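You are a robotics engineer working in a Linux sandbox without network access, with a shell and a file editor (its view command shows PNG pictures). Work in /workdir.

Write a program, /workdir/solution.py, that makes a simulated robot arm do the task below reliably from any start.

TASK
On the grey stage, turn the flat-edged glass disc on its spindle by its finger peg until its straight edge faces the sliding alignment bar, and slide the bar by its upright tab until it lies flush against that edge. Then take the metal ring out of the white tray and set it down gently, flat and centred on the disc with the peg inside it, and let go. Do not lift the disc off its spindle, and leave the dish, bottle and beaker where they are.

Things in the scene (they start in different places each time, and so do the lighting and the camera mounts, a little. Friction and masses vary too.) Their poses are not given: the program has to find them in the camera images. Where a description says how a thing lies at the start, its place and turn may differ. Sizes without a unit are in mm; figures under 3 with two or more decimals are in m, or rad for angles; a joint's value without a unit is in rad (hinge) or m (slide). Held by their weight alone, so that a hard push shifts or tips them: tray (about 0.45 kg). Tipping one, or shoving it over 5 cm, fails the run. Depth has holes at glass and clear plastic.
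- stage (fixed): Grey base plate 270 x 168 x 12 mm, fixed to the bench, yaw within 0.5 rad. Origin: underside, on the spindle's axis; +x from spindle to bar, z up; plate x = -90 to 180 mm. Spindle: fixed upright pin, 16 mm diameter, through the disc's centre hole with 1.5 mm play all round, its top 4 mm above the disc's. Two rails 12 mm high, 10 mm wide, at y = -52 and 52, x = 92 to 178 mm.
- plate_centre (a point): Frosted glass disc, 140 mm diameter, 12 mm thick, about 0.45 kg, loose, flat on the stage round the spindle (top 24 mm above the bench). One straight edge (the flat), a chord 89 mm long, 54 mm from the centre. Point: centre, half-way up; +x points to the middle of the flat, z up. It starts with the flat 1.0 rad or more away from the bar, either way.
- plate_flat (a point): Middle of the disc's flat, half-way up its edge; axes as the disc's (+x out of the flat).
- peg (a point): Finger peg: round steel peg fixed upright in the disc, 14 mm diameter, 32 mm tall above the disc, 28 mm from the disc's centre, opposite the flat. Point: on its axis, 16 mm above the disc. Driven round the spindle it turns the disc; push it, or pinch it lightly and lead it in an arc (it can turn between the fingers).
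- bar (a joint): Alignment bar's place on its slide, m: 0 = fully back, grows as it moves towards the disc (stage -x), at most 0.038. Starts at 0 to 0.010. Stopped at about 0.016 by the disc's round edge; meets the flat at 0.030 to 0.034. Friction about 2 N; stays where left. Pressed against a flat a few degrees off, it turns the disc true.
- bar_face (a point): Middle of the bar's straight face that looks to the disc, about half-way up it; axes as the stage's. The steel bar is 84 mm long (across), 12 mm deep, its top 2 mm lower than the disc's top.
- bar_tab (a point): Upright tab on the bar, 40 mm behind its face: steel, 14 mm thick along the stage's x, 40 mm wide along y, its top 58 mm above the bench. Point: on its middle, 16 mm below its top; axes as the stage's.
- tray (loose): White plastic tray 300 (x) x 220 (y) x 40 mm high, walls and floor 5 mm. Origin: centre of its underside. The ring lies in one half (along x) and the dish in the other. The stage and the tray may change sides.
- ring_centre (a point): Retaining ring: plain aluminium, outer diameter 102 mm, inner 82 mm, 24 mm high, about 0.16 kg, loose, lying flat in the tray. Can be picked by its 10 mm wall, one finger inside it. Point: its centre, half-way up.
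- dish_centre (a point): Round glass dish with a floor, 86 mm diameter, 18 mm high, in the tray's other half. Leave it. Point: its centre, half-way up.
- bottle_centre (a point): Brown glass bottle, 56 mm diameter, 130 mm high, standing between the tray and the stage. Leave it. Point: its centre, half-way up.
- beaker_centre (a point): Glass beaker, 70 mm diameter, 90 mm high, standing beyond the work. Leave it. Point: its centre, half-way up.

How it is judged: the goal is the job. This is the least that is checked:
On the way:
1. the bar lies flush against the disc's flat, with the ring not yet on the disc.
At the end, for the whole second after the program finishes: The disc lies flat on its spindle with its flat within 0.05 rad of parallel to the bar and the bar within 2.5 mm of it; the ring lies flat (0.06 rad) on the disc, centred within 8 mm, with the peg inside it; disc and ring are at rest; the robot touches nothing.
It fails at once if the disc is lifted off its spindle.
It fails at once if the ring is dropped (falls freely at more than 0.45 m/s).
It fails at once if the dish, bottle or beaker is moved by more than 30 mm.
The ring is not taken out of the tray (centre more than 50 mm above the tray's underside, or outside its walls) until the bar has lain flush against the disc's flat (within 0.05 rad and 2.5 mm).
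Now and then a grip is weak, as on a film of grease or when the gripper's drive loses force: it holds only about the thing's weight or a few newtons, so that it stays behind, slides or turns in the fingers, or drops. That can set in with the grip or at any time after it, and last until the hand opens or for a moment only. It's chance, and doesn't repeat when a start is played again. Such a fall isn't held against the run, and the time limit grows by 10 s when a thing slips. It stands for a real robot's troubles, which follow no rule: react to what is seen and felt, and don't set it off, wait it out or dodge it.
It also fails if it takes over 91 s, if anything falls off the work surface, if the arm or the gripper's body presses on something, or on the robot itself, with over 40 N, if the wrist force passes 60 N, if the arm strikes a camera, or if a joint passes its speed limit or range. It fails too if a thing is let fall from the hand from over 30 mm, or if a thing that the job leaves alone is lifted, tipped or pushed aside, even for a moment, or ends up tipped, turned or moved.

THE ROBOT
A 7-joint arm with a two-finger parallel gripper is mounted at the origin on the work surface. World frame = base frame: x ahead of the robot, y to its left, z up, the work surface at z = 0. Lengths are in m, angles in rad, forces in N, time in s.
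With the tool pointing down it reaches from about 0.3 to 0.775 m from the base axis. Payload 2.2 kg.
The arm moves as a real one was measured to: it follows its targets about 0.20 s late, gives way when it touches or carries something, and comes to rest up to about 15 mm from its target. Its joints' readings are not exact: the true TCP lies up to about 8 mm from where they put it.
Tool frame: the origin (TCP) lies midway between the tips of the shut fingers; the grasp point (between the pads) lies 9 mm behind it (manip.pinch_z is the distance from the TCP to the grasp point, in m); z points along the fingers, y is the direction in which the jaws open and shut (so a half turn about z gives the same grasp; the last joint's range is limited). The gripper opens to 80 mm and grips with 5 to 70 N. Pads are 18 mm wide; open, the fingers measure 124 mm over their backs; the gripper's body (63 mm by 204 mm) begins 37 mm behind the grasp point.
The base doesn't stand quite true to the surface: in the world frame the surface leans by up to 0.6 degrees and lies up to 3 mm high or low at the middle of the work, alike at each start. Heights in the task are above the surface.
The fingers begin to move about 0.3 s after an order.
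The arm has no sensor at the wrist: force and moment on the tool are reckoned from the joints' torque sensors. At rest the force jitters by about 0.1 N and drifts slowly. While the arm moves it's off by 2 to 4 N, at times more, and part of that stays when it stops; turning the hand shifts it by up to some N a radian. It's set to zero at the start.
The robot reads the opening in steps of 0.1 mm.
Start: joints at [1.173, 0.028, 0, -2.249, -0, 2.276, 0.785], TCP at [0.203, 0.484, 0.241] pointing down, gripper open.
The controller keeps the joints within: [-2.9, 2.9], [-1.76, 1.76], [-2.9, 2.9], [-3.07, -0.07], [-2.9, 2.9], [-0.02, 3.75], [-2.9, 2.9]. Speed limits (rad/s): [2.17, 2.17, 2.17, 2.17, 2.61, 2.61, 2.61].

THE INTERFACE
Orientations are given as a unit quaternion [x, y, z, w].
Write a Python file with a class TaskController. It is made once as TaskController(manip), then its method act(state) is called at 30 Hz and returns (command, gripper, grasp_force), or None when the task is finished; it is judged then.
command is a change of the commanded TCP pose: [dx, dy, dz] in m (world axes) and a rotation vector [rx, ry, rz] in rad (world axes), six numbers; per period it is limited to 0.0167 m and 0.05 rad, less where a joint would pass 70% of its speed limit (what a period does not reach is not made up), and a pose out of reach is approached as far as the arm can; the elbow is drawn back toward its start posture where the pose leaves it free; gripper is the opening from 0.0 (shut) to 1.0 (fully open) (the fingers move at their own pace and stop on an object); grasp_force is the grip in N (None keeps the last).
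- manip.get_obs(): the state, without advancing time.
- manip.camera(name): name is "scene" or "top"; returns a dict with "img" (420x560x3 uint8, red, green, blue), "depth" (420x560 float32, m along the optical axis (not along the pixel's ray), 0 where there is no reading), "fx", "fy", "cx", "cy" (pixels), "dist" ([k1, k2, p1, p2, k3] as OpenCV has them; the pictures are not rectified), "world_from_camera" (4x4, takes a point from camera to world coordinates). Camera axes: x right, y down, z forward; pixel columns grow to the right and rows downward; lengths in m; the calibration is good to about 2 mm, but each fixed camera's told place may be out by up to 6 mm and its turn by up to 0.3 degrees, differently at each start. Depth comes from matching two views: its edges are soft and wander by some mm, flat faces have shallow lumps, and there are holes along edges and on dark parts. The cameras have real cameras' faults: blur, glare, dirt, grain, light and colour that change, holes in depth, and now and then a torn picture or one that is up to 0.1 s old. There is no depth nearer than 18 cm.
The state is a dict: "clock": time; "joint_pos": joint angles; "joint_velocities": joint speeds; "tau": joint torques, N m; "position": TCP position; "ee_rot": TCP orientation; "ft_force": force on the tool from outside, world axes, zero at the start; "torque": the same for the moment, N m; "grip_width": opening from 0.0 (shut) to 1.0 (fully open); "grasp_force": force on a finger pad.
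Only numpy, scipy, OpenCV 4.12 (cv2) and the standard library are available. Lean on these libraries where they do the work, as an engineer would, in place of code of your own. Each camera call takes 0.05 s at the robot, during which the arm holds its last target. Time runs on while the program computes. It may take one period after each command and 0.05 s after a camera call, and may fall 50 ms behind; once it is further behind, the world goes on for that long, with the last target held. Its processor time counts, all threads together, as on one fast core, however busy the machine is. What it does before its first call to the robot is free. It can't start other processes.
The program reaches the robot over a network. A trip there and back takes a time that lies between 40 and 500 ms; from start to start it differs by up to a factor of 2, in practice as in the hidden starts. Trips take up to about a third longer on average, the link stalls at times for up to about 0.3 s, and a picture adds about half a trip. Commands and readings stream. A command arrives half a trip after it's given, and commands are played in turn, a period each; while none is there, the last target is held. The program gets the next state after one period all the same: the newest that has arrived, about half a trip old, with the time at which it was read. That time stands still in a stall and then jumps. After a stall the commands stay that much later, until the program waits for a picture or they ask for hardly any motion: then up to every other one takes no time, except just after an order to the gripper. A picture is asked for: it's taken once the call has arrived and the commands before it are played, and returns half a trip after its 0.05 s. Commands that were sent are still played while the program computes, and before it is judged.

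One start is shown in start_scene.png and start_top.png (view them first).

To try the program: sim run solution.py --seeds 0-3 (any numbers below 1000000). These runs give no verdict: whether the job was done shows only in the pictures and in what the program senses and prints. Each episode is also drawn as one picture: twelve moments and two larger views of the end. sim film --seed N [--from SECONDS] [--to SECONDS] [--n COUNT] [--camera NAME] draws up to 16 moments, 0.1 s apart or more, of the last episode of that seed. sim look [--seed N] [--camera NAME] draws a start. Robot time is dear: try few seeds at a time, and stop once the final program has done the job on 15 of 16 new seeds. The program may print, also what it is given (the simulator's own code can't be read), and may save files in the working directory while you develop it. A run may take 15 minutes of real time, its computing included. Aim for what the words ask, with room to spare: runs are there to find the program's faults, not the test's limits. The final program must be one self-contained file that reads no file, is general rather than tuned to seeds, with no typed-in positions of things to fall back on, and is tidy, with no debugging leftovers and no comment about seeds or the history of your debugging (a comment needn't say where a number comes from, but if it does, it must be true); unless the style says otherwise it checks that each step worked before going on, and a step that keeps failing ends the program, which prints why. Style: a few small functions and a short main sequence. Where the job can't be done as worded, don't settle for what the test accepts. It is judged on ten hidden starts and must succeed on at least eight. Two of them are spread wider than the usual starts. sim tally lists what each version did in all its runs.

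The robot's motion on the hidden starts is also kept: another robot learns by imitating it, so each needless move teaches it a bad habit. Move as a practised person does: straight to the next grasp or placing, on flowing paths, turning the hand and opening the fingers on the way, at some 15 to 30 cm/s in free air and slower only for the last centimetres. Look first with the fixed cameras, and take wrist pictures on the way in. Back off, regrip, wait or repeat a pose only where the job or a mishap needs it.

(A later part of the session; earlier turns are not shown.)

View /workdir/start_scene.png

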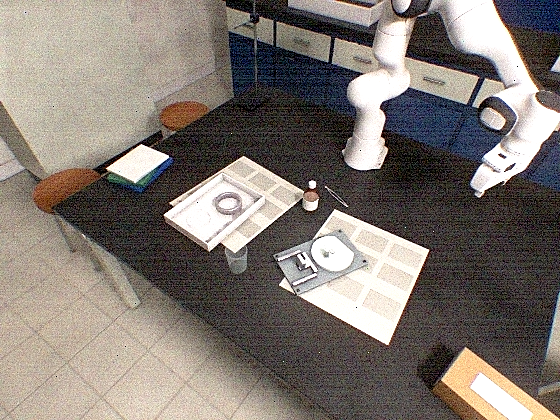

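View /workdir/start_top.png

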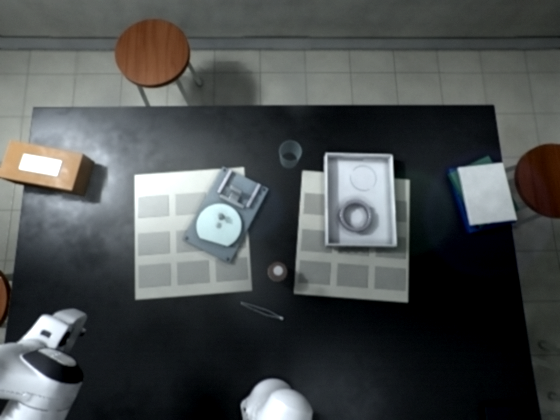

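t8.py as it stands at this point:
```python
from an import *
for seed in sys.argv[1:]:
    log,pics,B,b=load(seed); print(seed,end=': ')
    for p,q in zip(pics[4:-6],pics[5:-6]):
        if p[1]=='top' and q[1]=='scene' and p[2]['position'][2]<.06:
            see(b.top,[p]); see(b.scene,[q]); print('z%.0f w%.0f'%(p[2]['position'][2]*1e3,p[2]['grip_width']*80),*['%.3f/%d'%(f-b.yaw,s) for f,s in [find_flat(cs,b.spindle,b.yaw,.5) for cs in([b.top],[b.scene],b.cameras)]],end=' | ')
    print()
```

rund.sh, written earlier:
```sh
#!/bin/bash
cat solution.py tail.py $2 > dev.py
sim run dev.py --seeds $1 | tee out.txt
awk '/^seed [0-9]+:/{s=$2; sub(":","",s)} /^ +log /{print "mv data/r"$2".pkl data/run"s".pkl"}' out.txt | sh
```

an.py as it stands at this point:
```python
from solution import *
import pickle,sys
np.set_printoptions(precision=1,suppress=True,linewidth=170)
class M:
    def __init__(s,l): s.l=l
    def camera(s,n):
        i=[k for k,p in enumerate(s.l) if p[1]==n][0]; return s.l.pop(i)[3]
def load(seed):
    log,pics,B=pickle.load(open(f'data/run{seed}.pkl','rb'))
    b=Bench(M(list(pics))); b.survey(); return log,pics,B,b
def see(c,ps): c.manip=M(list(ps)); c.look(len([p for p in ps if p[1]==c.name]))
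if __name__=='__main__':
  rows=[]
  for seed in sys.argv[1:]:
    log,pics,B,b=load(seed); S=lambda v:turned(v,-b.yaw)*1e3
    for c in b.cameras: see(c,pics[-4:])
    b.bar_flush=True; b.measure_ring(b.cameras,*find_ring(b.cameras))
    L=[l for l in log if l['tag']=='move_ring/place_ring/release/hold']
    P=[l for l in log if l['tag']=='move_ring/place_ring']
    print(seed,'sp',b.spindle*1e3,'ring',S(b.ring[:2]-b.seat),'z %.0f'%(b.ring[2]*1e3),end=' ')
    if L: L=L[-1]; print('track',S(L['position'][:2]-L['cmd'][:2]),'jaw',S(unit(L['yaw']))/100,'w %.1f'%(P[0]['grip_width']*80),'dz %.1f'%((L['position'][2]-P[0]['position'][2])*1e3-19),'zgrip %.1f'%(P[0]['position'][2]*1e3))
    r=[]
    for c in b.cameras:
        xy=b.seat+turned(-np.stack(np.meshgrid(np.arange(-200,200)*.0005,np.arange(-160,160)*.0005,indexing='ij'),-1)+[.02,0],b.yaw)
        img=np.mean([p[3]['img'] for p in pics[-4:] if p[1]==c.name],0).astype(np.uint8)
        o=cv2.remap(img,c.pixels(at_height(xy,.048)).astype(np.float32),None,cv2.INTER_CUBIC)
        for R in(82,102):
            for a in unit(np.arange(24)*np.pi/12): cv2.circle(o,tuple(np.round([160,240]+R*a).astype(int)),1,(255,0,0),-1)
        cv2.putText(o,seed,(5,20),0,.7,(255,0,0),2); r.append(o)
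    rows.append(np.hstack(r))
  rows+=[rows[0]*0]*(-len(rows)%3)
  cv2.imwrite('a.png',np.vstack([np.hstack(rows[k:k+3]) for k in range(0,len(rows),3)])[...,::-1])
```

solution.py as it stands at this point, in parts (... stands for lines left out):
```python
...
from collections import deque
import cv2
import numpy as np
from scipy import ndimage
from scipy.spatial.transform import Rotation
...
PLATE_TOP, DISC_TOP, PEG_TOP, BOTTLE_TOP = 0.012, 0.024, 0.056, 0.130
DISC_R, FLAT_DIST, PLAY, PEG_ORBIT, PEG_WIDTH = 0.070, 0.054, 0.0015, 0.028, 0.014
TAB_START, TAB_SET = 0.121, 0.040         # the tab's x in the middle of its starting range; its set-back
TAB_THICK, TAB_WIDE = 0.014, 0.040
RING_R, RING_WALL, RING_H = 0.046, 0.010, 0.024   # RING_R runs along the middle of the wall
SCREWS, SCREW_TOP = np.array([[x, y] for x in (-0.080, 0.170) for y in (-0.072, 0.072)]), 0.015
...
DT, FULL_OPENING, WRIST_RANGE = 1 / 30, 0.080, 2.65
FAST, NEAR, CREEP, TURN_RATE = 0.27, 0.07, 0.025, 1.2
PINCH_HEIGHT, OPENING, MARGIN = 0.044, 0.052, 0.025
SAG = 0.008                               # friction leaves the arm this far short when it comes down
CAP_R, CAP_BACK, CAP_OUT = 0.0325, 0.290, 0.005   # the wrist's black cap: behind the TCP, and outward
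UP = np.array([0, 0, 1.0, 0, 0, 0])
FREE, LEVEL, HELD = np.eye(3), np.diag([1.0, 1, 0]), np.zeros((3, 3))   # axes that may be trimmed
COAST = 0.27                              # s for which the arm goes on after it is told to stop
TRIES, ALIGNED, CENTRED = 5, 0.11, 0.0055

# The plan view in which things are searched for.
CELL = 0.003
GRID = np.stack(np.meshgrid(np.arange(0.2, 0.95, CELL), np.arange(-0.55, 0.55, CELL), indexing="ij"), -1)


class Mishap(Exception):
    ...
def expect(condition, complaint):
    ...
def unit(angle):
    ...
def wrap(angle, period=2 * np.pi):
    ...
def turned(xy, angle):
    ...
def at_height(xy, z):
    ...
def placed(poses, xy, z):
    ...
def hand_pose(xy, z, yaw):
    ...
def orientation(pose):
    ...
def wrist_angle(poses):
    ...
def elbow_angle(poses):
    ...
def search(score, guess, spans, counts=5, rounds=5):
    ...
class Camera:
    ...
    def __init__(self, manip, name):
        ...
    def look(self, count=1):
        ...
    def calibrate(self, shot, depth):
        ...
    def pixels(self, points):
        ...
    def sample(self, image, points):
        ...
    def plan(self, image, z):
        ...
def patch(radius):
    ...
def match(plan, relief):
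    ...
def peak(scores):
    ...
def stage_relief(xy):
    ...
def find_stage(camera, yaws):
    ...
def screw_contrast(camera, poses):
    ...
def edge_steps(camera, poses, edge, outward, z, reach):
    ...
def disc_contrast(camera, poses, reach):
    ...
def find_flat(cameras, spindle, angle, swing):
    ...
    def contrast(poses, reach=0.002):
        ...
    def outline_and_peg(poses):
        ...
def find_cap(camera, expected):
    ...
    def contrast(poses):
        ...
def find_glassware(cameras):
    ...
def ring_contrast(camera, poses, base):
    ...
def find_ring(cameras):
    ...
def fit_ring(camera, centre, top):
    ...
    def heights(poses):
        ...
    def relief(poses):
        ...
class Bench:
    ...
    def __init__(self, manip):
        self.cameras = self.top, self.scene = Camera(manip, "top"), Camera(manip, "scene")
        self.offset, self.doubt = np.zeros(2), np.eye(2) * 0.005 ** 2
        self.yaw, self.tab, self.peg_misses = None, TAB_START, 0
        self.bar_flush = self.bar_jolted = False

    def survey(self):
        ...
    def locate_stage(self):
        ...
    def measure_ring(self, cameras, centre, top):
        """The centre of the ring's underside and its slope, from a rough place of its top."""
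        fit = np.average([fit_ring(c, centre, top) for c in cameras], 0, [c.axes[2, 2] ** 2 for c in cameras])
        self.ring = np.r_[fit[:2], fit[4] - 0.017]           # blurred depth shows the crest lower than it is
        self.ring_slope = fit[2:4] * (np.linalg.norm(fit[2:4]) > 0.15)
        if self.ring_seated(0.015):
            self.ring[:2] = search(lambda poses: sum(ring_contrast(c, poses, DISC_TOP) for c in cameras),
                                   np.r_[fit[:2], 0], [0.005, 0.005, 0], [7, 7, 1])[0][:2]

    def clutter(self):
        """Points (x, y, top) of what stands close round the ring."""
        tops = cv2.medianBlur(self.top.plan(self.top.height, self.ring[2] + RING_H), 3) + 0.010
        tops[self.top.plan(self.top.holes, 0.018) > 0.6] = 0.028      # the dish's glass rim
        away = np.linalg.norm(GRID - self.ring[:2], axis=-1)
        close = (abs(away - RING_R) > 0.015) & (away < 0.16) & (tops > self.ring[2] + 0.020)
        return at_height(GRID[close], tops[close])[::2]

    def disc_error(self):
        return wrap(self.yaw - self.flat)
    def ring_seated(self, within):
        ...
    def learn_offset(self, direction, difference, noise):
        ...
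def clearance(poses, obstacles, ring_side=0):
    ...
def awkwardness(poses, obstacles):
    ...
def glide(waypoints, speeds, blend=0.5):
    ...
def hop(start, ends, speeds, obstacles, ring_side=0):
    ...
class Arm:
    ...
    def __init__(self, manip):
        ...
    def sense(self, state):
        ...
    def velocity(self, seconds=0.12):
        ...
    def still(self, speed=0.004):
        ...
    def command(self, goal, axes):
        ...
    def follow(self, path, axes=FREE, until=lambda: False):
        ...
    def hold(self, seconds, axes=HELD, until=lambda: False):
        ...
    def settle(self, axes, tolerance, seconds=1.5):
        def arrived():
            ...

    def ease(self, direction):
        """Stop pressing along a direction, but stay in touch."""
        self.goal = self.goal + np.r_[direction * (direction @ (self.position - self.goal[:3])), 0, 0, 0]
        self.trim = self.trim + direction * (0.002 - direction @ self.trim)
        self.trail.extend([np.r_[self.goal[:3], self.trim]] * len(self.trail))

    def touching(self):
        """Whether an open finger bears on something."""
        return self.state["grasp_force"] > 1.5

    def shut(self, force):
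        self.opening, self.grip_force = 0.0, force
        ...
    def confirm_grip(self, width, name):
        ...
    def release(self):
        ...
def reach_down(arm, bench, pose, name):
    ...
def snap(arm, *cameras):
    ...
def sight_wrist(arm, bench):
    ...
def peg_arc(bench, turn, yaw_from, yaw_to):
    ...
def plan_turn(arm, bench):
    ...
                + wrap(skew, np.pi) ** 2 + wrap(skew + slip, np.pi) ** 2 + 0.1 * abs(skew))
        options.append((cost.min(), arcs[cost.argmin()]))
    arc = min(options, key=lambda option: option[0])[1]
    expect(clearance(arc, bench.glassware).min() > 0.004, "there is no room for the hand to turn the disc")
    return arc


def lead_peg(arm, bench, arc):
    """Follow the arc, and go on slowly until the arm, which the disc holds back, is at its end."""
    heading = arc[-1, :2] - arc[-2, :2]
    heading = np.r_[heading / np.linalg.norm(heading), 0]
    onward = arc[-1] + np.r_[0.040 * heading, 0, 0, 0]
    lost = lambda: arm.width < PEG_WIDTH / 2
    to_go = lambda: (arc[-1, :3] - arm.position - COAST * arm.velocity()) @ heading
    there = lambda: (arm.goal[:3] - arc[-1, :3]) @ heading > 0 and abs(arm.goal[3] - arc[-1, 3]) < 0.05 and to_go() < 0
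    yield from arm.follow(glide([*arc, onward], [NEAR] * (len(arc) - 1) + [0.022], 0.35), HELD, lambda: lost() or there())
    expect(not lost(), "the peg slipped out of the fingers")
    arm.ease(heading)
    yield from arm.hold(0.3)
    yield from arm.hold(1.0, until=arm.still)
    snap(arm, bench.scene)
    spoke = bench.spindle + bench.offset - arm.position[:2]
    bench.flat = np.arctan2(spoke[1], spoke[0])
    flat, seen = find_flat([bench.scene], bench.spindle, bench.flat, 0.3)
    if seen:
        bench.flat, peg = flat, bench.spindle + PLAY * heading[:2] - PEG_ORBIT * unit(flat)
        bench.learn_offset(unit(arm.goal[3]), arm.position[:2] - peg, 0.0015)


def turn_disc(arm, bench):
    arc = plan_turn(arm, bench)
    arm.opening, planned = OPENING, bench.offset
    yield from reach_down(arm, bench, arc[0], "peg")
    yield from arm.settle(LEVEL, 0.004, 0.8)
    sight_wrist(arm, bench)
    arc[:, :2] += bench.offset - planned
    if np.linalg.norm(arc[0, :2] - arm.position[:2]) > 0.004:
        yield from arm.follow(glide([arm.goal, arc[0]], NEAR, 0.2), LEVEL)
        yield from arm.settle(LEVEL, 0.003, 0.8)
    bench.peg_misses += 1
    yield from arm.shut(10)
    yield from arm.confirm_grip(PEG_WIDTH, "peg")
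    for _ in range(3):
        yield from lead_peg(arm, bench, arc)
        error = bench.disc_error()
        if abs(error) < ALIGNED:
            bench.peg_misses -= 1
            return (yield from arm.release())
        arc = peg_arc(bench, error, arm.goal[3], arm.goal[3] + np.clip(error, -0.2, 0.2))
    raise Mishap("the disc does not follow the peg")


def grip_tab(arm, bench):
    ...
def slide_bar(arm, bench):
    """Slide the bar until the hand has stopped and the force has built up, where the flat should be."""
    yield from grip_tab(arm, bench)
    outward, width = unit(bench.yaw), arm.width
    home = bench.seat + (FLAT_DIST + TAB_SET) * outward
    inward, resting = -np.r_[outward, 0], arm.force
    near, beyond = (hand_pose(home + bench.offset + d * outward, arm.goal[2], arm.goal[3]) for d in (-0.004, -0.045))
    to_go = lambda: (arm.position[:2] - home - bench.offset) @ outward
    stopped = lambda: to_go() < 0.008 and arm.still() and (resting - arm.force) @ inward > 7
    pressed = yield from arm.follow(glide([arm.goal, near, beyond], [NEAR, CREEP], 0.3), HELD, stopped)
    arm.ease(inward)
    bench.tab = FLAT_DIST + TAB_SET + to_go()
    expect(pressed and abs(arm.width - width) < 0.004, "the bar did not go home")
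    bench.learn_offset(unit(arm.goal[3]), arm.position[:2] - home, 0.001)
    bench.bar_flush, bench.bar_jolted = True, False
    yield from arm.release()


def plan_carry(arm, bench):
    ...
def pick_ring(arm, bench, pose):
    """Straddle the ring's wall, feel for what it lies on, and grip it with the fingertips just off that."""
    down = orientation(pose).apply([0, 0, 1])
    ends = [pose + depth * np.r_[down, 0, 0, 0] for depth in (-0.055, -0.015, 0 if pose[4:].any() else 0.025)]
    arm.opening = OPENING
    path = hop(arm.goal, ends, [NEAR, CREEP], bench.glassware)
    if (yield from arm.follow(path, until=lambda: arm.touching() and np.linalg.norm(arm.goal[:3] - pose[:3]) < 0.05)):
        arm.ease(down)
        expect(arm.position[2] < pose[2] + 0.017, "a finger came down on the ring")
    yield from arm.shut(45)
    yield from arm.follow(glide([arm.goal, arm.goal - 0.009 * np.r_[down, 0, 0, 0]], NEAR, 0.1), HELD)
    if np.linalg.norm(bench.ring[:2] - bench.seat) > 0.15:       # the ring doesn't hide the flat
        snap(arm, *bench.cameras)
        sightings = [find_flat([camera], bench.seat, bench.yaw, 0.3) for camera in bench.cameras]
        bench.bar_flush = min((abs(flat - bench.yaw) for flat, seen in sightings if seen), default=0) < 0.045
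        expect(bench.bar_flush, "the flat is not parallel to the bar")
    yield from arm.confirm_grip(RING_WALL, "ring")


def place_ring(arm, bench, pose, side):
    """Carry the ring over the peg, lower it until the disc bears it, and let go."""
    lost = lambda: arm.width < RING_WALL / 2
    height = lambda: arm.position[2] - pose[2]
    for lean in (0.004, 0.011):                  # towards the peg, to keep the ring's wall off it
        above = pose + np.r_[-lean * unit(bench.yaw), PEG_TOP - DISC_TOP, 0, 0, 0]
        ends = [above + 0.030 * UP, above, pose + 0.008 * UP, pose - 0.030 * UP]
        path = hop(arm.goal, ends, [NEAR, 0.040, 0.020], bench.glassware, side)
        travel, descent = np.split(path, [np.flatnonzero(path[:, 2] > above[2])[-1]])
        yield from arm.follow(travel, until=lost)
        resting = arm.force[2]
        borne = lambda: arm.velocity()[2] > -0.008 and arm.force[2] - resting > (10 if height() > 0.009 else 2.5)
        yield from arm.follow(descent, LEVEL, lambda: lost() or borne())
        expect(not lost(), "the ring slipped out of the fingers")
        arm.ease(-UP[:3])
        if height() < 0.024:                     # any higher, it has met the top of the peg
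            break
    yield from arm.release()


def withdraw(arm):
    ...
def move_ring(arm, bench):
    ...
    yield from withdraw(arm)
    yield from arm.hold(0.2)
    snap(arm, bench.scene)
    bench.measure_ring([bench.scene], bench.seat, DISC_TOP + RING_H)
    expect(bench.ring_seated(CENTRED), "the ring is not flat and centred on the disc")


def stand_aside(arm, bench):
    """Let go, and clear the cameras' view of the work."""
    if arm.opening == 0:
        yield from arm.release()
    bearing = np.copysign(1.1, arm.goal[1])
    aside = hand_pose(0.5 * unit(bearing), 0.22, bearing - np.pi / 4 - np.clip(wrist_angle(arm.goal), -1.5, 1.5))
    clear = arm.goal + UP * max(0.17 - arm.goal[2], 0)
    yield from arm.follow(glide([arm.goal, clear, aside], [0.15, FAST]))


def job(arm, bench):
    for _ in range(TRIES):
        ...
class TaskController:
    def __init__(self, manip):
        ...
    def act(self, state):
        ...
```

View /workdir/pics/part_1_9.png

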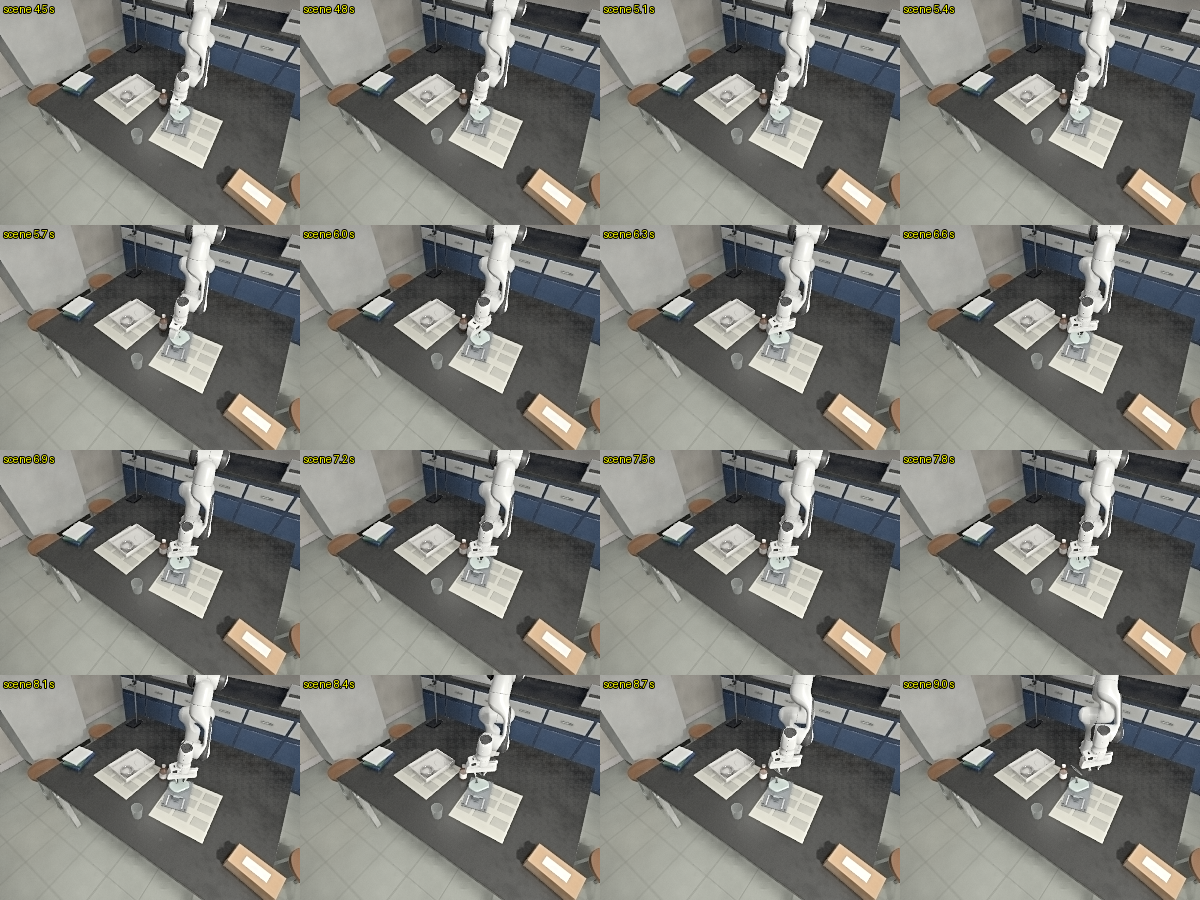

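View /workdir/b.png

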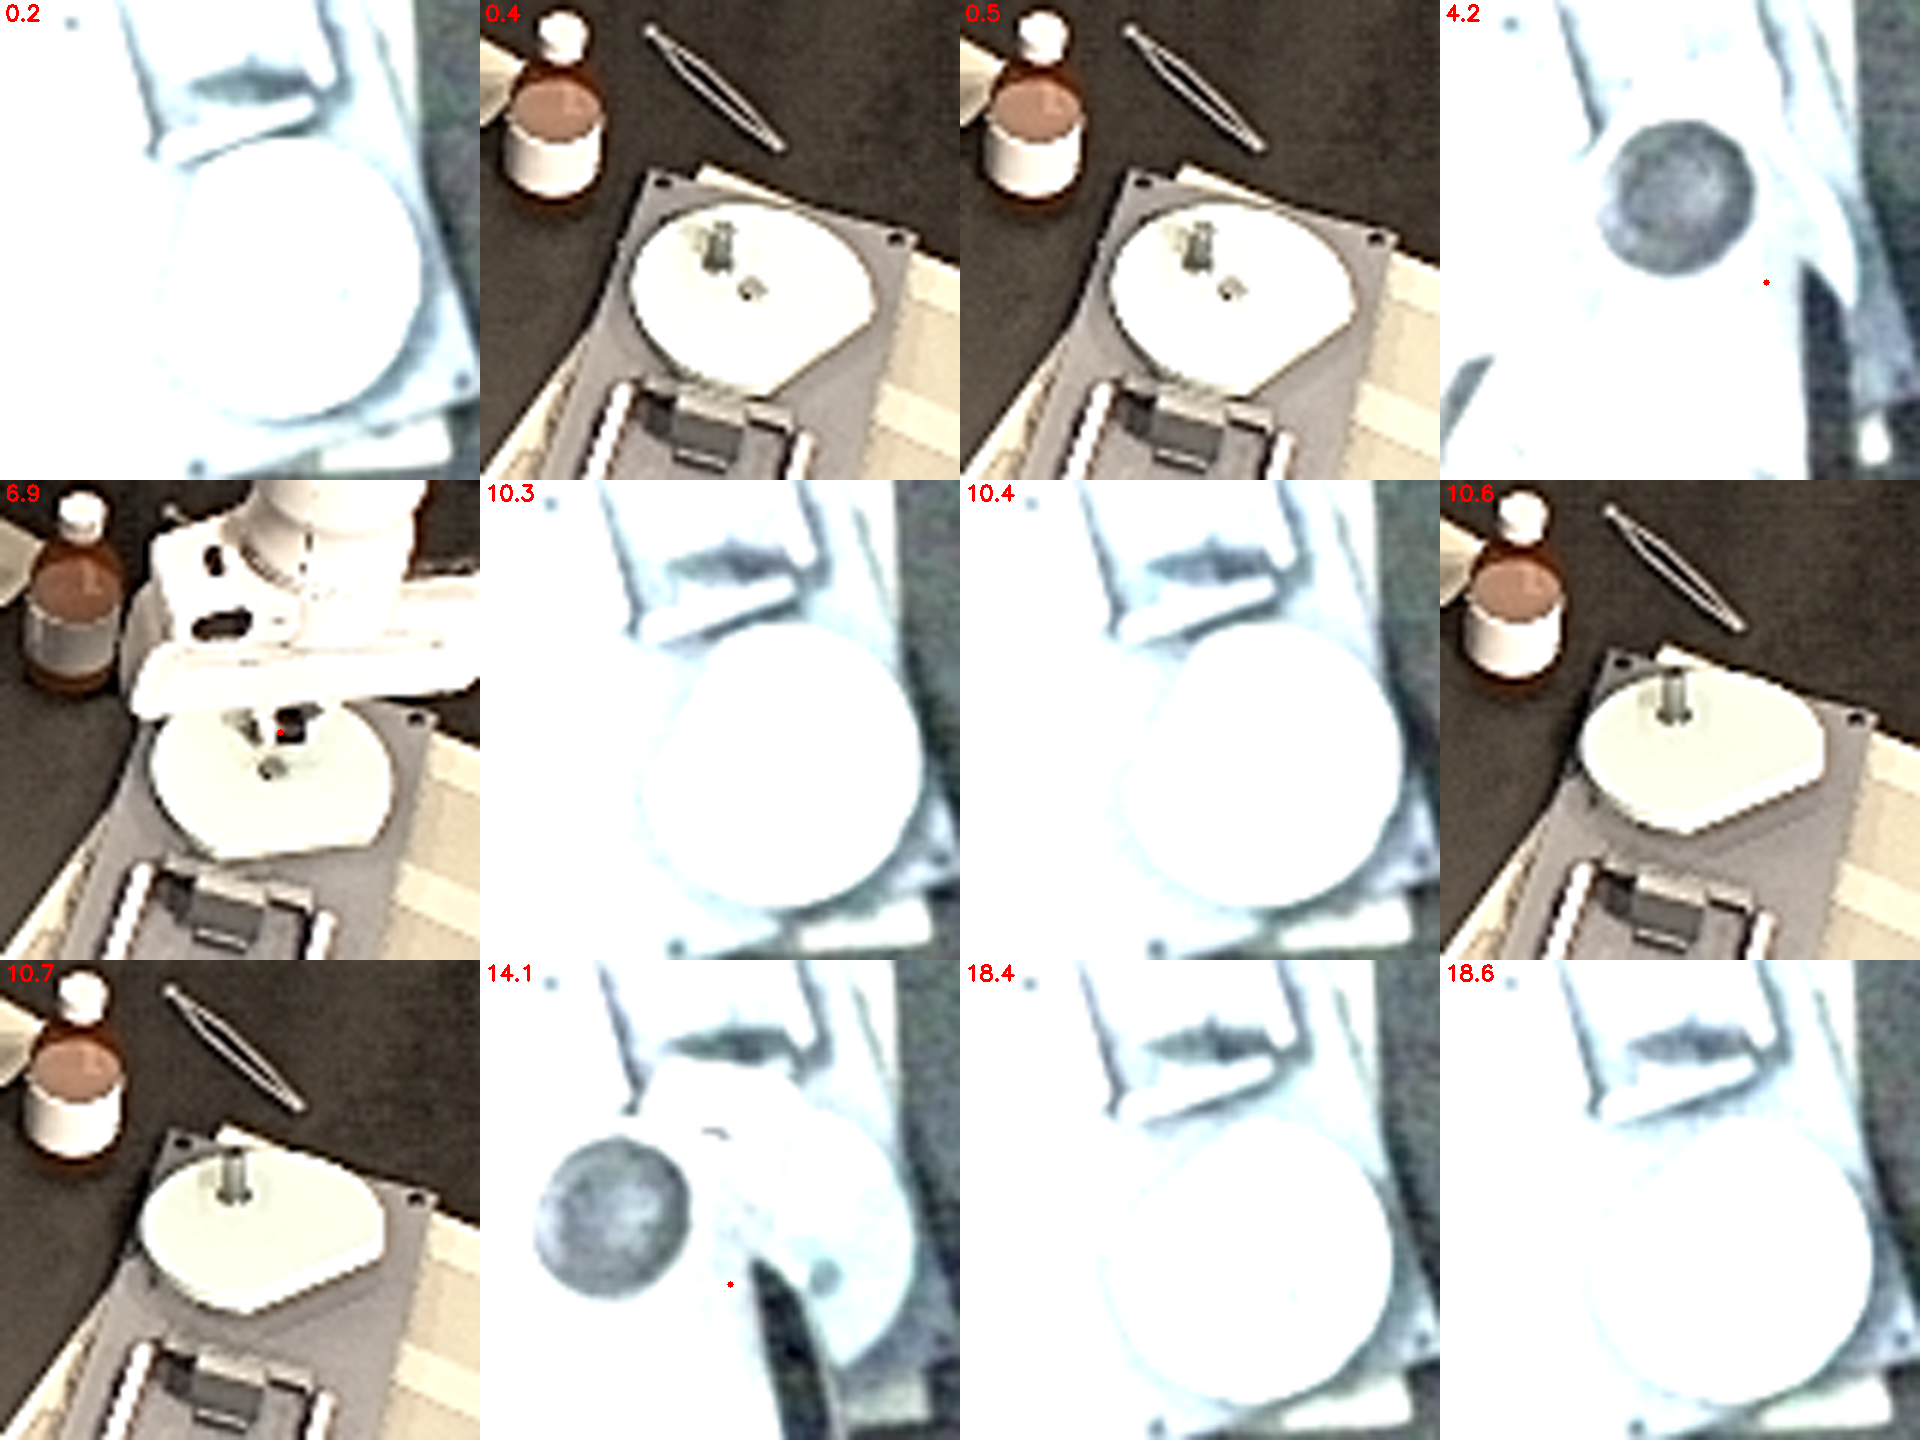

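```bash
cd /workdir; cat > t8.py <<'E'
from an import *
for seed in sys.argv[1:]:
    log,pics,B,b=load(seed); print(seed,end=': ')
    for p,q in zip(pics[4:],pics[5:]):
        if p[1]=='top' and q[1]=='scene' and p[2]['position'][2]<.022:
            see(b.top,[p]); see(b.scene,[q]); print(*['%.3f/%d'%(f-b.yaw,s) for f,s in [find_flat(cs,b.seat,b.yaw,.3) for cs in([b.top],[b.scene],b.cameras)]],end=' | ')
    for cs,ps in(([b.scene],pics[-6:-4]),([b.top],pics[-4:]),(b.cameras,pics[-4:])):
        for c in b.cameras: see(c,ps)
        f=np.mean([fit_ring(c,b.seat,.048) for c in cs],0)
        for k in(0,.012):
            p,s=search(lambda P:np.mean([ring_contrast(c,P,.024) for c in cs],0)-k*((P[:,:2]-f[:2])**2).sum(-1)/.003**2,np.r_[f[:2],0],[.005,.005,0],[7,7,1])
            if k==0: print('\n     ',len(cs),cs[0].name,'depth',turned(f[:2]-b.seat,-b.yaw)*1e3,end=' ')
            print(turned(p[:2]-b.seat,-b.yaw)*1e3,'%.2f'%s,end=' ')
    print()
E
python3 t8.py 5 0 2 3 4 6 7 8 11 17 27
```

```text
5: 0.195/0 0.420/1 -0.013/1 | 0.188/0 0.427/1 -0.013/1 | 0.188/0 0.423/1 -0.013/1 | 0.202/0 0.423/1 -0.010/1 | 
      1 scene depth [ 14.4 -10.9] [ 16.6 -13.5] 0.40 [ 16.1 -12.7] 0.39 
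      1 top depth [15.5 -7.9] [ 16.9 -15.9] 0.37 [17.  -9.7] 0.32 
      2 top depth [13.8 -9.5] [ 15.8 -17.4] 0.37 [ 16.  -11.7] 0.34 
0: -0.003/1 0.003/1 0.000/1 | 
      1 scene depth [ 1.9 -3.5] [ 2.9 -1.2] 0.54 [ 2.5 -2.3] 0.53 
      1 top depth [ 4.3 -5.4] [ 4.7 -4.8] 0.62 [ 4.6 -4.9] 0.62 
      2 top depth [ 3.1 -6.4] [ 2.6 -2.7] 0.58 [ 3.3 -4.7] 0.57 
2: -0.007/1 0.020/1 0.023/1 | 
      1 scene depth [ 5.2 -1.3] [4.7 1.2] 0.59 [5.4 0. ] 0.58 
      1 top depth [ 8.5 -2.6] [3.2 1. ] 0.56 [ 5.8 -0.5] 0.53 
      2 top depth [ 6.8 -2. ] [4.6 0.9] 0.58 [ 5.7 -0.1] 0.57 
3: -0.023/1 -0.003/1 -0.007/1 | 
      1 scene depth [0.1 1.5] [0.9 3.1] 0.62 [0.8 2.8] 0.62 
      1 top depth [-0.2  1. ] [0.4 3.5] 0.56 [0.3 2.8] 0.56 
      2 top depth [-0.3  1.9] [0.6 3.2] 0.59 [0.5 2.9] 0.59 
4: -0.010/1 -0.017/1 -0.010/1 | 
      1 scene depth [ 1.1 -7.4] [-0.6 -7.4] 0.53 [ 0.1 -7.7] 0.52 
      1 top depth [ 0.8 -4.8] [ 0.5 -2.5] 0.64 [ 0.5 -3.1] 0.63 
      2 top depth [-0.3 -6.4] [ 1.  -2.6] 0.58 [ 0.  -5.3] 0.57 
6: -0.027/1 0.007/1 -0.007/1 | 
      1 scene depth [ 1.3 -2.4] [1.4 0.3] 0.58 [ 1.3 -0.2] 0.57 
      1 top depth [0.2 0.3] [1.2 1. ] 0.54 [1.  0.9] 0.53 
      2 top depth [-1.7 -0.7] [1.1 0.4] 0.56 [0.3 0.2] 0.55 
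7: -0.027/1 -0.007/1 -0.003/1 | 
      1 scene depth [-1.   3.6] [-3.4  4. ] 0.57 [-3.1  4.1] 0.56 
      1 top depth [-4.5  2.1] [-3.2  3.7] 0.58 [-3.5  3.3] 0.58 
      2 top depth [-4.2  3. ] [-3.3  4. ] 0.57 [-3.5  3.8] 0.57 
8: -0.023/1 0.055/1 0.030/1 | 
      1 scene depth [ 1.1 -1.6] [ 2.3 -2. ] 0.59 [ 1.8 -2.1] 0.59 
      1 top depth [ 3.4 -1.8] [ 2.9 -2.2] 0.60 [ 2.9 -2.2] 0.60 
      2 top depth [ 1.8 -2.7] [ 2.9 -2. ] 0.58 [ 2.4 -2.4] 0.57 
11: 0.330/0 0.013/1 0.007/1 | 
      1 scene depth [1.9 4. ] [2.7 3.1] 0.55 [2.2 3.2] 0.55 
      1 top depth [3.2 1.9] [1.7 0.9] 0.53 [2.4 2.4] 0.53 
      2 top depth [2.3 1.7] [2.1 2.8] 0.55 [2.1 2.7] 0.55 
17: -0.010/1 -0.003/1 -0.007/1 | 
      1 scene depth [ 0.3 -0.7] [ 7.2 -7.5] 0.45 [-0.7  0.3] 0.43 
      1 top depth [-0.1 -1. ] [-2.1  1. ] 0.56 [-1.6  0.6] 0.55 
      2 top depth [-1.1 -1.2] [-1.6  0.6] 0.49 [-1.6  0.3] 0.49 
27: -0.020/1 -0.065/0 -0.062/1 | 
      1 scene depth [ 0.8 -0.4] [ 4.1 -8. ] 0.35 [-0.3 -0.1] 0.31 
      1 top depth [3.4 0.6] [9.8 3.6] 0.54 [2.4 2. ] 0.52 
      2 top depth [1.5 0.9] [0.6 1.6] 0.42 [1.3 1.6] 0.42
```

```bash
cd /workdir; python3 - <<'E'
s=open('solution.py').read()
def rep(a,b,new):
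    global s
    i=s.index(a); j=s.index(b,i); s=s[:i]+new+s[j:]
def sub(a,b):
    global s
    assert a in s,a
    s=s.replace(a,b)
rep("def lead_peg","def turn_disc",'''def lead_peg(arm, bench, arc):
    """Lead the peg along the arc.  Friction holds the arm back, so its goal runs ahead along the
    tangent, and on past the end until the arm itself is there."""
    ahead = np.gradient(arc * [1, 1, 0, 0, 0, 0], axis=0, edge_order=2)
    ahead /= np.linalg.norm(ahead, axis=1, keepdims=True)
    heading = ahead[-1, :3]
    path = glide([arm.goal, *(arc + 0.007 * ahead), arc[-1] + 0.045 * ahead[-1]], [0.05] * len(arc) + [CREEP], 0.3)
    spoke = lambda: bench.spindle + bench.offset - arm.position[:2]
    lost = lambda: arm.width < PEG_WIDTH - 0.002
    there = lambda: (abs(arm.goal[3] - arc[-1, 3]) < 0.3
                     and (arc[-1, :3] - arm.position - COAST * arm.velocity()) @ heading < 0)
    yield from arm.follow(path, 0.5 * LEVEL, lambda: lost() or there())
    arm.ease(heading)
    yield from arm.hold(0.3)
    yield from arm.hold(1.0, until=arm.still)
    bench.flat = np.arctan2(*spoke()[::-1])
    if lost():                               # step off the peg sideways, or a finger may drag it up
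        arm.relax()
        away = np.sign(PEG_ORBIT - np.linalg.norm(spoke())) * unit(bench.flat)
        yield from arm.follow(glide([arm.goal, arm.goal + np.r_[0.020 * away, 0, 0, 0, 0]], NEAR, 0.2), HELD)
        raise Mishap("the peg slipped out of the fingers")
    snap(arm, bench.scene)
    flat, seen = find_flat([bench.scene], bench.spindle, bench.flat, 0.3)
    if seen:
        bench.flat = flat
        bench.learn_offset(unit(arm.goal[3]), arm.position[:2] - bench.spindle + PEG_ORBIT * unit(flat), 0.002)


''')
sub("0.0028)","0.002)"); sub("np.eye(2) * 0.005 ** 2","np.eye(2) * 0.008 ** 2")
sub("arm.shut(10)","arm.shut(14)")
sub("    def touching(self):",'''    def relax(self):
        """Stop pressing in any direction."""
        self.goal, self.trim, self.sag = np.r_[self.position, self.goal[3:]], np.zeros(3), 0.0
        self.trail.extend([np.r_[self.position, self.trim]] * len(self.trail))

    def touching(self):''')
rep("def stand_aside","    bearing =",'''def stand_aside(arm, bench):
    """Let go of anything still held, and clear the cameras' view of the work."""
    if arm.goal[2] < 0.07:
        arm.relax()
    if arm.opening == 0 and arm.width > 0.003:
        yield from arm.release()
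''')
sub("glide([arm.goal, clear, aside], [0.15, FAST]))","glide([arm.goal, clear, aside], [0.15, FAST]), HELD)")
sub("(resting - arm.force) @ inward > 7","(resting - arm.force) @ inward > 10"); sub("(-0.004, -0.045)","(-0.004, -0.055)")
rep("        if self.ring_seated(0.015):","    def clutter",'''        if self.ring_seated(0.015):
            def sharpness(poses):                            # glare can wipe out the edges: stay near the depth's fit
                strain = np.sum((poses[:, :2] - fit[:2]) ** 2, -1) / 0.027 ** 2
                return np.mean([ring_contrast(c, poses, DISC_TOP) for c in cameras], 0) - strain
            self.ring[:2] = search(sharpness, np.r_[fit[:2], 0], [0.005, 0.005, 0], [7, 7, 1])[0][:2]

    def check_flush(self):
        """Does the flat look parallel to the pressed bar?  The bar's shine can mislead either camera."""
        views = ([self.top], [self.scene], self.cameras)
        sightings = [find_flat(cameras, self.seat, self.yaw, 0.3) for cameras in views]
        self.bar_flush = min((abs(flat - self.yaw) for flat, seen in sightings if seen), default=0) < 0.04
        self.flush_seen = self.bar_flush

''')
rep("    if np.linalg.norm(bench.ring[:2] - bench.seat) > 0.15:","        expect(bench.bar_flush",'''    if not bench.flush_seen:
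        snap(arm, *bench.cameras)
        bench.check_flush()
''')
sub("self.bar_flush = self.bar_jolted = False","self.bar_flush = self.flush_seen = self.bar_jolted = False")
open('solution.py','w').write(s)
E
./rund.sh 5,9,11,12,13,14; python3 an.py 5 9 11 12 13 14
cat > arcs.py <<'E'
from an import *
for seed in sys.argv[1:]:
    log,pics,B=pickle.load(open(f'data/run{seed}.pkl','rb'))
    L=[l for l in log if 'lead_peg' in l['tag']]; c=B['spindle']+B['offset']
    print(seed,'r',np.array([np.linalg.norm(l['position'][:2]-c) for l in L[::8]])*1e3)
    print('   ang',np.array([wrap(np.arctan2(*(c-l['position'][:2])[::-1])-B['yaw']) for l in L[-50::3]])*28, ''.join('h' if 'hold' in l['tag'] else '.' for l in L[-50::3]))
E
python3 arcs.py 5 9 11 12 13 14
```

```text
seed 5: ran (44.89 s, 0.48 s of it while the program computed)
  peaks (forces smoothed over 0.04 s; joint_speed as a share of its limit): {'wrist_N': 12.95, 'joint_speed': 0.58}
  printed:
      learn [1. 0.] 5.6 -> [5.3 0. ] derr -2.867
      learn [0. 1.] 6.6 -> [5.3 6.2] derr -2.867
      learn [-0.21 -0.98] -5.9 -> [5.2 5.6] derr -0.047
      learn [ 0.98 -0.21] 4.5 -> [5.7 5.5] derr -0.047
    At 29.2 s: the ring is not flat and centred on the disc.
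    Done: the bar is flush and the ring is seated.
    end 40.7 offset [5.7 5.5] derr -0.047 ring [-1.3  5.1] 0.026
    log 3147860
seed 9: ran (30.61 s, 0.41 s of it while the program computed)
  peaks (forces smoothed over 0.04 s; joint_speed as a share of its limit): {'wrist_N': 10.13, 'joint_speed': 0.44}
  printed:
      learn [1. 0.] 2.1 -> [2. 0.] derr -1.024
      learn [0. 1.] 0.8 -> [2.  0.8] derr -1.024
      learn [ 0.65 -0.76] 3.2 -> [ 2.8 -0.2] derr -0.051
      learn [0.96 0.27] 1.0 -> [ 1.6 -0.8] derr -0.051
    Done: the bar is flush and the ring is seated.
    end 26.3 offset [ 1.6 -0.8] derr -0.051 ring [2.5 1.1] 0.023
    log 3151131
seed 11: ran (35.68 s, 0.28 s of it while the program computed)
  peaks (forces smoothed over 0.04 s; joint_speed as a share of its limit): {'wrist_N': 11.87, 'joint_speed': 0.44}
  printed:
      learn [1. 0.] 8.4 -> [7.9 0. ] derr 2.448
      learn [0. 1.] 0.2 -> [7.9 0.2] derr 2.448
      learn [0.46 0.89] 5.1 -> [8.2 0.7] derr 0.039
      learn [ 0.89 -0.45] 8.3 -> [9.1 0.3] derr 0.039
    Done: the bar is flush and the ring is seated.
    end 31.4 offset [9.1 0.3] derr 0.039 ring [1.5 4.2] 0.024
    log 3116721
seed 12: ran (29.88 s, 0.37 s of it while the program computed)
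  peaks (forces smoothed over 0.04 s; joint_speed as a share of its limit): {'wrist_N': 12.28, 'joint_speed': 0.45}
  printed:
      learn [1. 0.] 5.3 -> [5. 0.] derr -1.449
      learn [0. 1.] 1.4 -> [5.  1.4] derr -1.449
      learn [-0.27 -0.96] 1.4 -> [ 4.5 -0.5] derr 0.058
      learn [-0.32 -0.95] 0.9 -> [ 4.  -1.7] derr 0.058
    Done: the bar is flush and the ring is seated.
    end 24.9 offset [ 4.  -1.7] derr 0.058 ring [4.5 0.8] 0.026
    log 3244073
seed 13: ran (32.63 s, 0.33 s of it while the program computed)
  peaks (forces smoothed over 0.04 s; joint_speed as a share of its limit): {'wrist_N': 14.11, 'joint_speed': 0.5}
  printed:
      learn [1. 0.] 3.7 -> [3.5 0. ] derr -1.355
      learn [0. 1.] 2.9 -> [3.5 2.7] derr -1.355
      learn [-0.24 -0.97] -1.0 -> [3.2 1.6] derr 0.012
      learn [ 0.97 -0.24] 1.9 -> [2.5 1.7] derr 0.012
    Done: the bar is flush and the ring is seated.
    end 28.3 offset [2.5 1.7] derr 0.012 ring [0.4 4.7] 0.025
    log 3390218
seed 14: ran (33.73 s, 0.34 s of it while the program computed)
  peaks (forces smoothed over 0.04 s; joint_speed as a share of its limit): {'wrist_N': 12.71, 'joint_speed': 0.45}
  printed:
      learn [1. 0.] 6.3 -> [5.9 0. ] derr 2.513
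      learn [0. 1.] -1.1 -> [ 5.9 -1.1] derr 2.513
      learn [-0.35  0.94] -4.6 -> [ 6.2 -1.7] derr 0.111
      learn [-0.45  0.89] -3.7 -> [ 6.  -1.6] derr -0.091
      learn [0.94 0.35] 6.0 -> [ 6.7 -1.3] derr -0.091
    Done: the bar is flush and the ring is seated.
    end 29.1 offset [ 6.7 -1.3] derr -0.091 ring [1.6 2.5] 0.027
    log 3359470
seed 5 drawn, picture: /workdir/pics/film_68_5.png
seed 9 drawn, picture: /workdir/pics/film_68_9.png
seed 11 drawn, picture: /workdir/pics/film_68_11.png
seed 12 drawn, picture: /workdir/pics/film_68_12.png
seed 13 drawn, picture: /workdir/pics/film_68_13.png
seed 14 drawn, picture: /workdir/pics/film_68_14.png
6 run
5 sp [450.3 276.6] ring [-0.4  5.2] z 25 track [1.8 2.1] jaw [5.4 8.4] w 9.1 dz 3.2 zgrip 12.5
9 sp [431.3 144.7] ring [3.  0.1] z 23 track [4.4 0.1] jaw [  0.3 -10. ] w 10.4 dz 5.4 zgrip 10.8
11 sp [ 392.9 -248.8] ring [ 3.2 -0.1] z 18 track [2.9 0.2] jaw [ 7.6 -6.4] w 10.2 dz -4.7 zgrip 14.6
12 sp [576.   83.7] ring [4.5 0.5] z 24 track [2.8 0.8] jaw [  0.3 -10. ] w 10.2 dz 5.7 zgrip 8.8
13 sp [389.3 292.9] ring [-0.2  5.7] z 24 track [2.3 2. ] jaw [5.4 8.4] w 9.4 dz 2.8 zgrip 11.1
14 sp [488.2 278.6] ring [3.7 3.2] z 25 track [ 2.7 -0.3] jaw [ 5.4 -8.4] w 10.4 dz 2.8 zgrip 11.3
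5 r [27.5 27.5 27.8 28.9 28.  27.3 27.1 26.8 26.6 26.7 27.  27.1 26.6]
   ang [44.5 41.4 38.4 35.  33.8 28.5 25.7 23.8 20.8 18.1 14.1 11.4  7.5  4.5  2.4  2.1  2.1] ............hhhhh
9 r [26.  26.  25.5 24.7 24.4 24.6]
   ang [28.7 28.9 29.  29.1 29.2 29.2 28.1 25.4 22.4 18.6 14.9 11.   7.7  3.6  1.   1.2] ............hhhh
11 r [26.9 27.3 28.  28.3 28.1 27.5 24.9 24.9 25.1 25.3 26.7]
   ang [-52.9 -49.8 -46.6 -42.7 -39.1 -35.1 -31.5 -28.2 -24.2 -20.3 -16.7 -13.2 -10.   -6.1  -2.1   0.   -0.6] .............hhhh
12 r [26.6 26.6 25.7 25.  25.1 25.2 27.7]
   ang [39.4 39.4 39.3 39.1 38.1 36.5 33.2 30.  25.5 22.6 20.  16.4 12.2  6.9  1.1 -1.4 -1.7] .............hhhh
13 r [29.8 29.8 29.6 28.2 28.1 28.7 28.3 28.2]
   ang [36.1 36.1 36.  35.3 33.6 31.8 29.6 25.6 22.  18.2 15.6 11.5  8.   4.6  4.4  0.4  0.5] .............hhhh
14 r [27.6 27.6 27.9 29.2 29.  28.4 27.3 26.8 26.5 26.3 26.5 26.6 26.7 26.7 26.7]
   ang [-14.  -11.1  -7.6  -4.4  -2.5  -2.6  -2.2  -2.1  -2.1  -2.   -2.   -1.8  -1.   -0.    0.6   1.8   1.8] ..hhhh......hhhhh
```

```bash
cd /workdir; cat > t10.py <<'E'
from an import *
rows=[]
for seed in sys.argv[1:]:
    log,pics,B,b=load(seed)
    off=B['offset']+B['spindle']-b.spindle
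    d=[fit_ring(c,b.ring[:2],.029)[:2] for c in b.cameras]
    def col(cs,c0): return search(lambda P:np.mean([ring_contrast(c,P,.005) for c in cs],0)-((P[:,:2]-c0)**2).sum(-1)/.027**2,np.r_[c0,0],[.005,.005,0],[7,7,1])[0][:2]
    rings=[b.ring[:2].copy(),d[0],d[1],col([b.top],d[0]),col([b.scene],d[1])]
    i=[k for k,l in enumerate(log) if l['tag']=='move_ring/place_ring'][0]; L=log[i]
    p=[p for p in pics[4:] if p[1]=='top' and p[2]['position'][2]<.022][0]; see(b.top,[p]); st=p[2]
    ex=st['position']-Rotation.from_quat(st['ee_rot']).apply([0,0,CAP_BACK]); ex[:2]+=CAP_OUT*ex[:2]/np.hypot(*ex[:2]); seen,q=find_cap(b.top,ex); o2=ex[:2]-seen
    def jt(L,c):
        j=Rotation.from_quat(L['ee_rot']).apply([0,1,0])[:2]; j*=np.sign(j@(c-L['position'][:2])); return j,np.array([-j[1],j[0]])
    j,t=jt(L,rings[0]); P=st['position'][:2]
    pred=[(rings[0]+off-P)@t,(rings[0]+o2-P)@t,(rings[1]+o2-P)@t,(rings[3]+o2-P)@t,(rings[2]+off-P)@t,(rings[4]+off-P)@t]; rad=(rings[0]+off-P)@j-.046
    w=L['grip_width']*80
    k=[k for k,l in enumerate(log) if l['tag']=='move_ring/place_ring/release/hold'][0]; L=log[k+6]; j,t=jt(L,b.seat)
    ps=[p for p in pics if p[2]['clock']>L['clock']]; 
    sc=[p for p in ps if p[1]=='scene'][1:3]; tp=[p for p in ps if p[1]=='top'][1:2]
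    see(b.top,tp); see(b.scene,sc); b.measure_ring(b.cameras if seed in('5',) else [b.scene],b.seat,.048)
    e=b.ring[:2]+off-L['position'][:2]-.046*j
    print(seed.rjust(3),'w %.1f'%w,'res t %5.1f r %5.1f'%(e@t*1e3,e@j*1e3),'pred',np.array(pred)*1e3,'rad %.1f'%(rad*1e3),'cap',(o2-off)*1e3,'%.2f'%q,rings[0]*1e3)
    rows.append(np.r_[e@t,pred]*1e3)
R=np.array(rows); np.set_printoptions(precision=2); print(np.corrcoef(R.T)[0],R.std(0),R.mean(0))
E
python3 t10.py 0 2 3 4 5 6 7 8 9 11 12 13 14 17 27
```

```text
  0 w 10.2 res t   2.7 r   0.2 pred [  0.2  -8.8 -10.3  -9.9   2.5   0.2] rad 4.2 cap [1.1 9.8] 0.86 [576.  198.7]
  2 w 9.9 res t  -1.4 r   1.2 pred [3.8 7.2 7.9 9.  3.3 3.7] rad 2.1 cap [2.9 5.4] 0.58 [683.7 200.7]
  3 w 9.5 res t  -4.2 r  -0.4 pred [-2.8  0.   0.3 -0.1 -3.9 -1.8] rad 3.7 cap [ 0.9 -2.7] 0.93 [ 461.8 -293.8]
  4 w 8.8 res t   2.3 r  -8.4 pred [2.9 8.2 5.7 7.2 7.1 8.4] rad -1.2 cap [ 3.9 11.2] 0.58 [654.7 116.8]
  5 w 9.1 res t  -5.9 r  -1.3 pred [-0.1  4.5  3.3  1.8  0.9  0.3] rad 2.3 cap [ 4.2 -3.7] 0.86 [ 543.9 -223.5]
  6 w 9.5 res t  -1.0 r   0.4 pred [-5.6 -7.  -5.8 -6.9 -7.6 -9.1] rad 4.3 cap [0.1 5.7] 0.67 [555.1 261.8]
  7 w 9.9 res t  -3.8 r   1.3 pred [ 1.   5.1  4.7  4.4  0.6 -0.2] rad 4.6 cap [ 1.4 -5.5] 0.91 [ 518.1 -253.6]
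  8 w 9.1 res t   0.9 r  -1.6 pred [2.9 5.3 3.8 3.  4.5 5.9] rad -1.6 cap [-4.1  6.3] 0.87 [379.6 296. ]
  9 w 10.4 res t  -1.1 r  -1.0 pred [-1.1 -1.7 -2.9 -2.7  3.   4.7] rad -2.2 cap [ 1.9 -2.8] 0.86 [ 510.1 -275.1]
 11 w 10.2 res t  -2.1 r   3.9 pred [ 6.4  1.6 -0.8 -0.1 12.8  9.3] rad -0.7 cap [4.2 2.8] 0.07 [521.5 235.6]
 12 w 10.2 res t   0.4 r  -1.0 pred [-0.5  0.9  0.8  0.3 -0.5 -0.5] rad 0.6 cap [ 1.  -1.9] 0.96 [ 377.3 -271.3]
 13 w 9.4 res t  -3.9 r  -2.2 pred [-1.1  2.2  1.2  1.7  0.6 -1.3] rad 1.9 cap [ 2.6 -2.1] 0.94 [ 452.1 -145.1]
 14 w 10.4 res t  -0.7 r   3.2 pred [2.4 6.6 6.6 5.4 1.6 2.4] rad 3.6 cap [-0.1 -5.6] 0.87 [ 519.1 -176.1]
 17 w 10.1 res t  -3.6 r   1.2 pred [-1.5 -7.3 -5.3 -6.2 -4.2 -4.8] rad 2.2 cap [-1.6  8.8] 0.87 [477.6 193.8]
 27 w 10.2 res t  -3.5 r   0.8 pred [ 0.7  1.8  2.6  1.7 -0.2 -0.3] rad -0.8 cap [-0.  -4.1] 0.95 [ 397.9 -188.4]
[ 1.    0.24 -0.07 -0.16 -0.09  0.32  0.35] [2.43 2.83 5.21 4.91 5.08 4.68 4.66] [-1.65  0.51  1.23  0.77  0.58  1.37  1.14]
```

```bash
cd /workdir; python3 - <<'E'
s=open('solution.py').read()
def sub(a,b):
    global s
    assert a in s,a
    s=s.replace(a,b)
sub("    height = lambda: arm.position[2] - pose[2]\n","    height = lambda: arm.position[2] - pose[2]\n    pose[:2] *= 1 - 0.002 / np.hypot(*pose[:2])   # the arm creeps outward as it comes to bear\n")
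sub("5, 0.11, 0.0055","5, 0.11, 0.006")
open('solution.py','w').write(s)
E
cat > fault.py <<'E'
_B2=TaskController
class TaskController(_B2):
    t0=None; over=False; n=0; start=None
    def act(s,st):
        r=_B2.act(s,st)
        if r is None: return r
        c,g,f=r
        key=round(float(s.bench.spindle[0]*1e3)) if s.bench.yaw is not None else 0
        mode,frac=min(PLAN.items(),key=lambda kv:abs(kv[0]-key))[1]
        if s.tag()=='move_ring/place_ring' and s.t0 is None:
            if s.start is None: s.start=np.linalg.norm(st['position'][:2]-s.bench.seat)
            prog=(s.start-np.linalg.norm(st['position'][:2]-s.bench.seat))/(s.start-.046)
            if prog>=frac or frac==0: s.t0=st['clock']; print('  FAULT',mode,frac,'at',round(s.t0,1))
        if s.t0 is not None and not s.over:
            s.n+=1
            if g>0: s.over=True
            elif mode=='drop' and s.n<(22 if frac==0 else 9): g=.3
            elif mode=='weak': f=1.0
        return c,g,f
PLAN={431:('drop',0),393:('drop',.05),576:('drop',.3),389:('drop',.7),488:('weak',0),476:('weak',.3)}
E
./rund.sh 8,9,11,12,13,14 fault.py | grep -v learn; python3 an.py 8 9 11 12 13 14
```

```text
seed 8: ran (33.82 s, 0.42 s of it while the program computed)
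  peaks (forces smoothed over 0.04 s; joint_speed as a share of its limit): {'wrist_N': 12.39, 'joint_speed': 0.47}
  printed:
      FAULT weak 0.3 at 23.3
    Done: the bar is flush and the ring is seated.
    end 29.1 offset [ 2.7 -0.3] derr -0.068 ring [ 3.1 -0.3] 0.022
    log 3367549
seed 9: ran (49.9 s, 0.63 s of it while the program computed)
  peaks (forces smoothed over 0.04 s; joint_speed as a share of its limit): {'wrist_N': 13.88, 'joint_speed': 0.45}
  printed:
    At 7.3 s: the peg slipped out of the fingers.
      FAULT drop 0 at 29.0
    At 30.3 s: the ring slipped out of the fingers.
    Done: the bar is flush and the ring is seated.
    end 45.2 offset [1.5 0.3] derr -0.107 ring [3.9 3.1] 0.023
    log 3151131
seed 11: ran (47.99 s, 0.49 s of it while the program computed)
  peaks (forces smoothed over 0.04 s; joint_speed as a share of its limit): {'wrist_N': 11.57, 'joint_speed': 0.48}
  printed:
      FAULT drop 0.05 at 25.0
    At 25.9 s: the ring slipped out of the fingers.
    At 42.3 s: the ring is not flat and centred on the disc.
    Done: the bar is flush and the ring is seated.
    end 43.7 offset [9.3 0.3] derr 0.04 ring [1.5 4.1] 0.024
    log 3116721
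seed 12: ran (44.36 s, 0.68 s of it while the program computed)
  peaks (forces smoothed over 0.04 s; joint_speed as a share of its limit): {'wrist_N': 16.96, 'joint_speed': 0.46}
  printed:
      FAULT drop 0.3 at 20.4
    At 21.3 s: the ring slipped out of the fingers.
    At 37.8 s: the ring is not flat and centred on the disc.
    Done: the bar is flush and the ring is seated.
    end 40.3 offset [ 4.1 -1.4] derr -0.039 ring [ 4.5 -0.4] 0.024
    log 3244073
seed 13: ran (47.91 s, 0.41 s of it while the program computed)
  peaks (forces smoothed over 0.04 s; joint_speed as a share of its limit): {'wrist_N': 15.55, 'joint_speed': 0.5}
  printed:
      FAULT drop 0.7 at 23.1
    At 24.2 s: the ring slipped out of the fingers.
    Done: the bar is flush and the ring is seated.
    end 43.2 offset [2.4 0.5] derr 0.008 ring [-0.9  1.4] 0.025
    log 3390218
seed 14: ran (33.85 s, 0.35 s of it while the program computed)
  peaks (forces smoothed over 0.04 s; joint_speed as a share of its limit): {'wrist_N': 12.7, 'joint_speed': 0.45}
  printed:
      FAULT weak 0 at 22.6
    Done: the bar is flush and the ring is seated.
    end 29.2 offset [ 7.1 -1.7] derr -0.098 ring [-0.1  2.5] 0.026
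    log 3359470
seed 8 drawn, picture: /workdir/pics/film_74_8.png
seed 9 drawn, picture: /workdir/pics/film_74_9.png
seed 11 drawn, picture: /workdir/pics/film_74_11.png
seed 12 drawn, picture: /workdir/pics/film_74_12.png
seed 13 drawn, picture: /workdir/pics/film_74_13.png
seed 14 drawn, picture: /workdir/pics/film_74_14.png
6 run
8 sp [ 475.9 -135.2] ring [ 2.2 -0.1] z 23 track [ 2.9 -1. ] jaw [ 7.6 -6.4] w 8.8 dz 1.3 zgrip 13.7
9 sp [431.3 144.8] ring [4.  1.9] z 24 track [ 3.6 -0.5] jaw [ 2.7 -9.6] w 8.8 dz 1.2 zgrip 10.9
11 sp [ 392.9 -248.8] ring [1.4 2.1] z 24 track [2.9 0.2] jaw [ 7.6 -6.4] w 10.1 dz -5.0 zgrip 14.7
12 sp [576.   83.7] ring [ 4.3 -0.3] z 25 track [5.3 0.3] jaw [7.6 6.4] w 10.1 dz 4.6 zgrip 9.7
13 sp [389.3 292.9] ring [-1.2  3. ] z 25 track [1.9 2.1] jaw [-0.3 10. ] w 9.4 dz 1.4 zgrip 11.1
14 sp [488.2 278.6] ring [2.8 2.3] z 25 track [ 2.9 -0.3] jaw [ 5.4 -8.4] w 10.4 dz 2.7 zgrip 11.4
```

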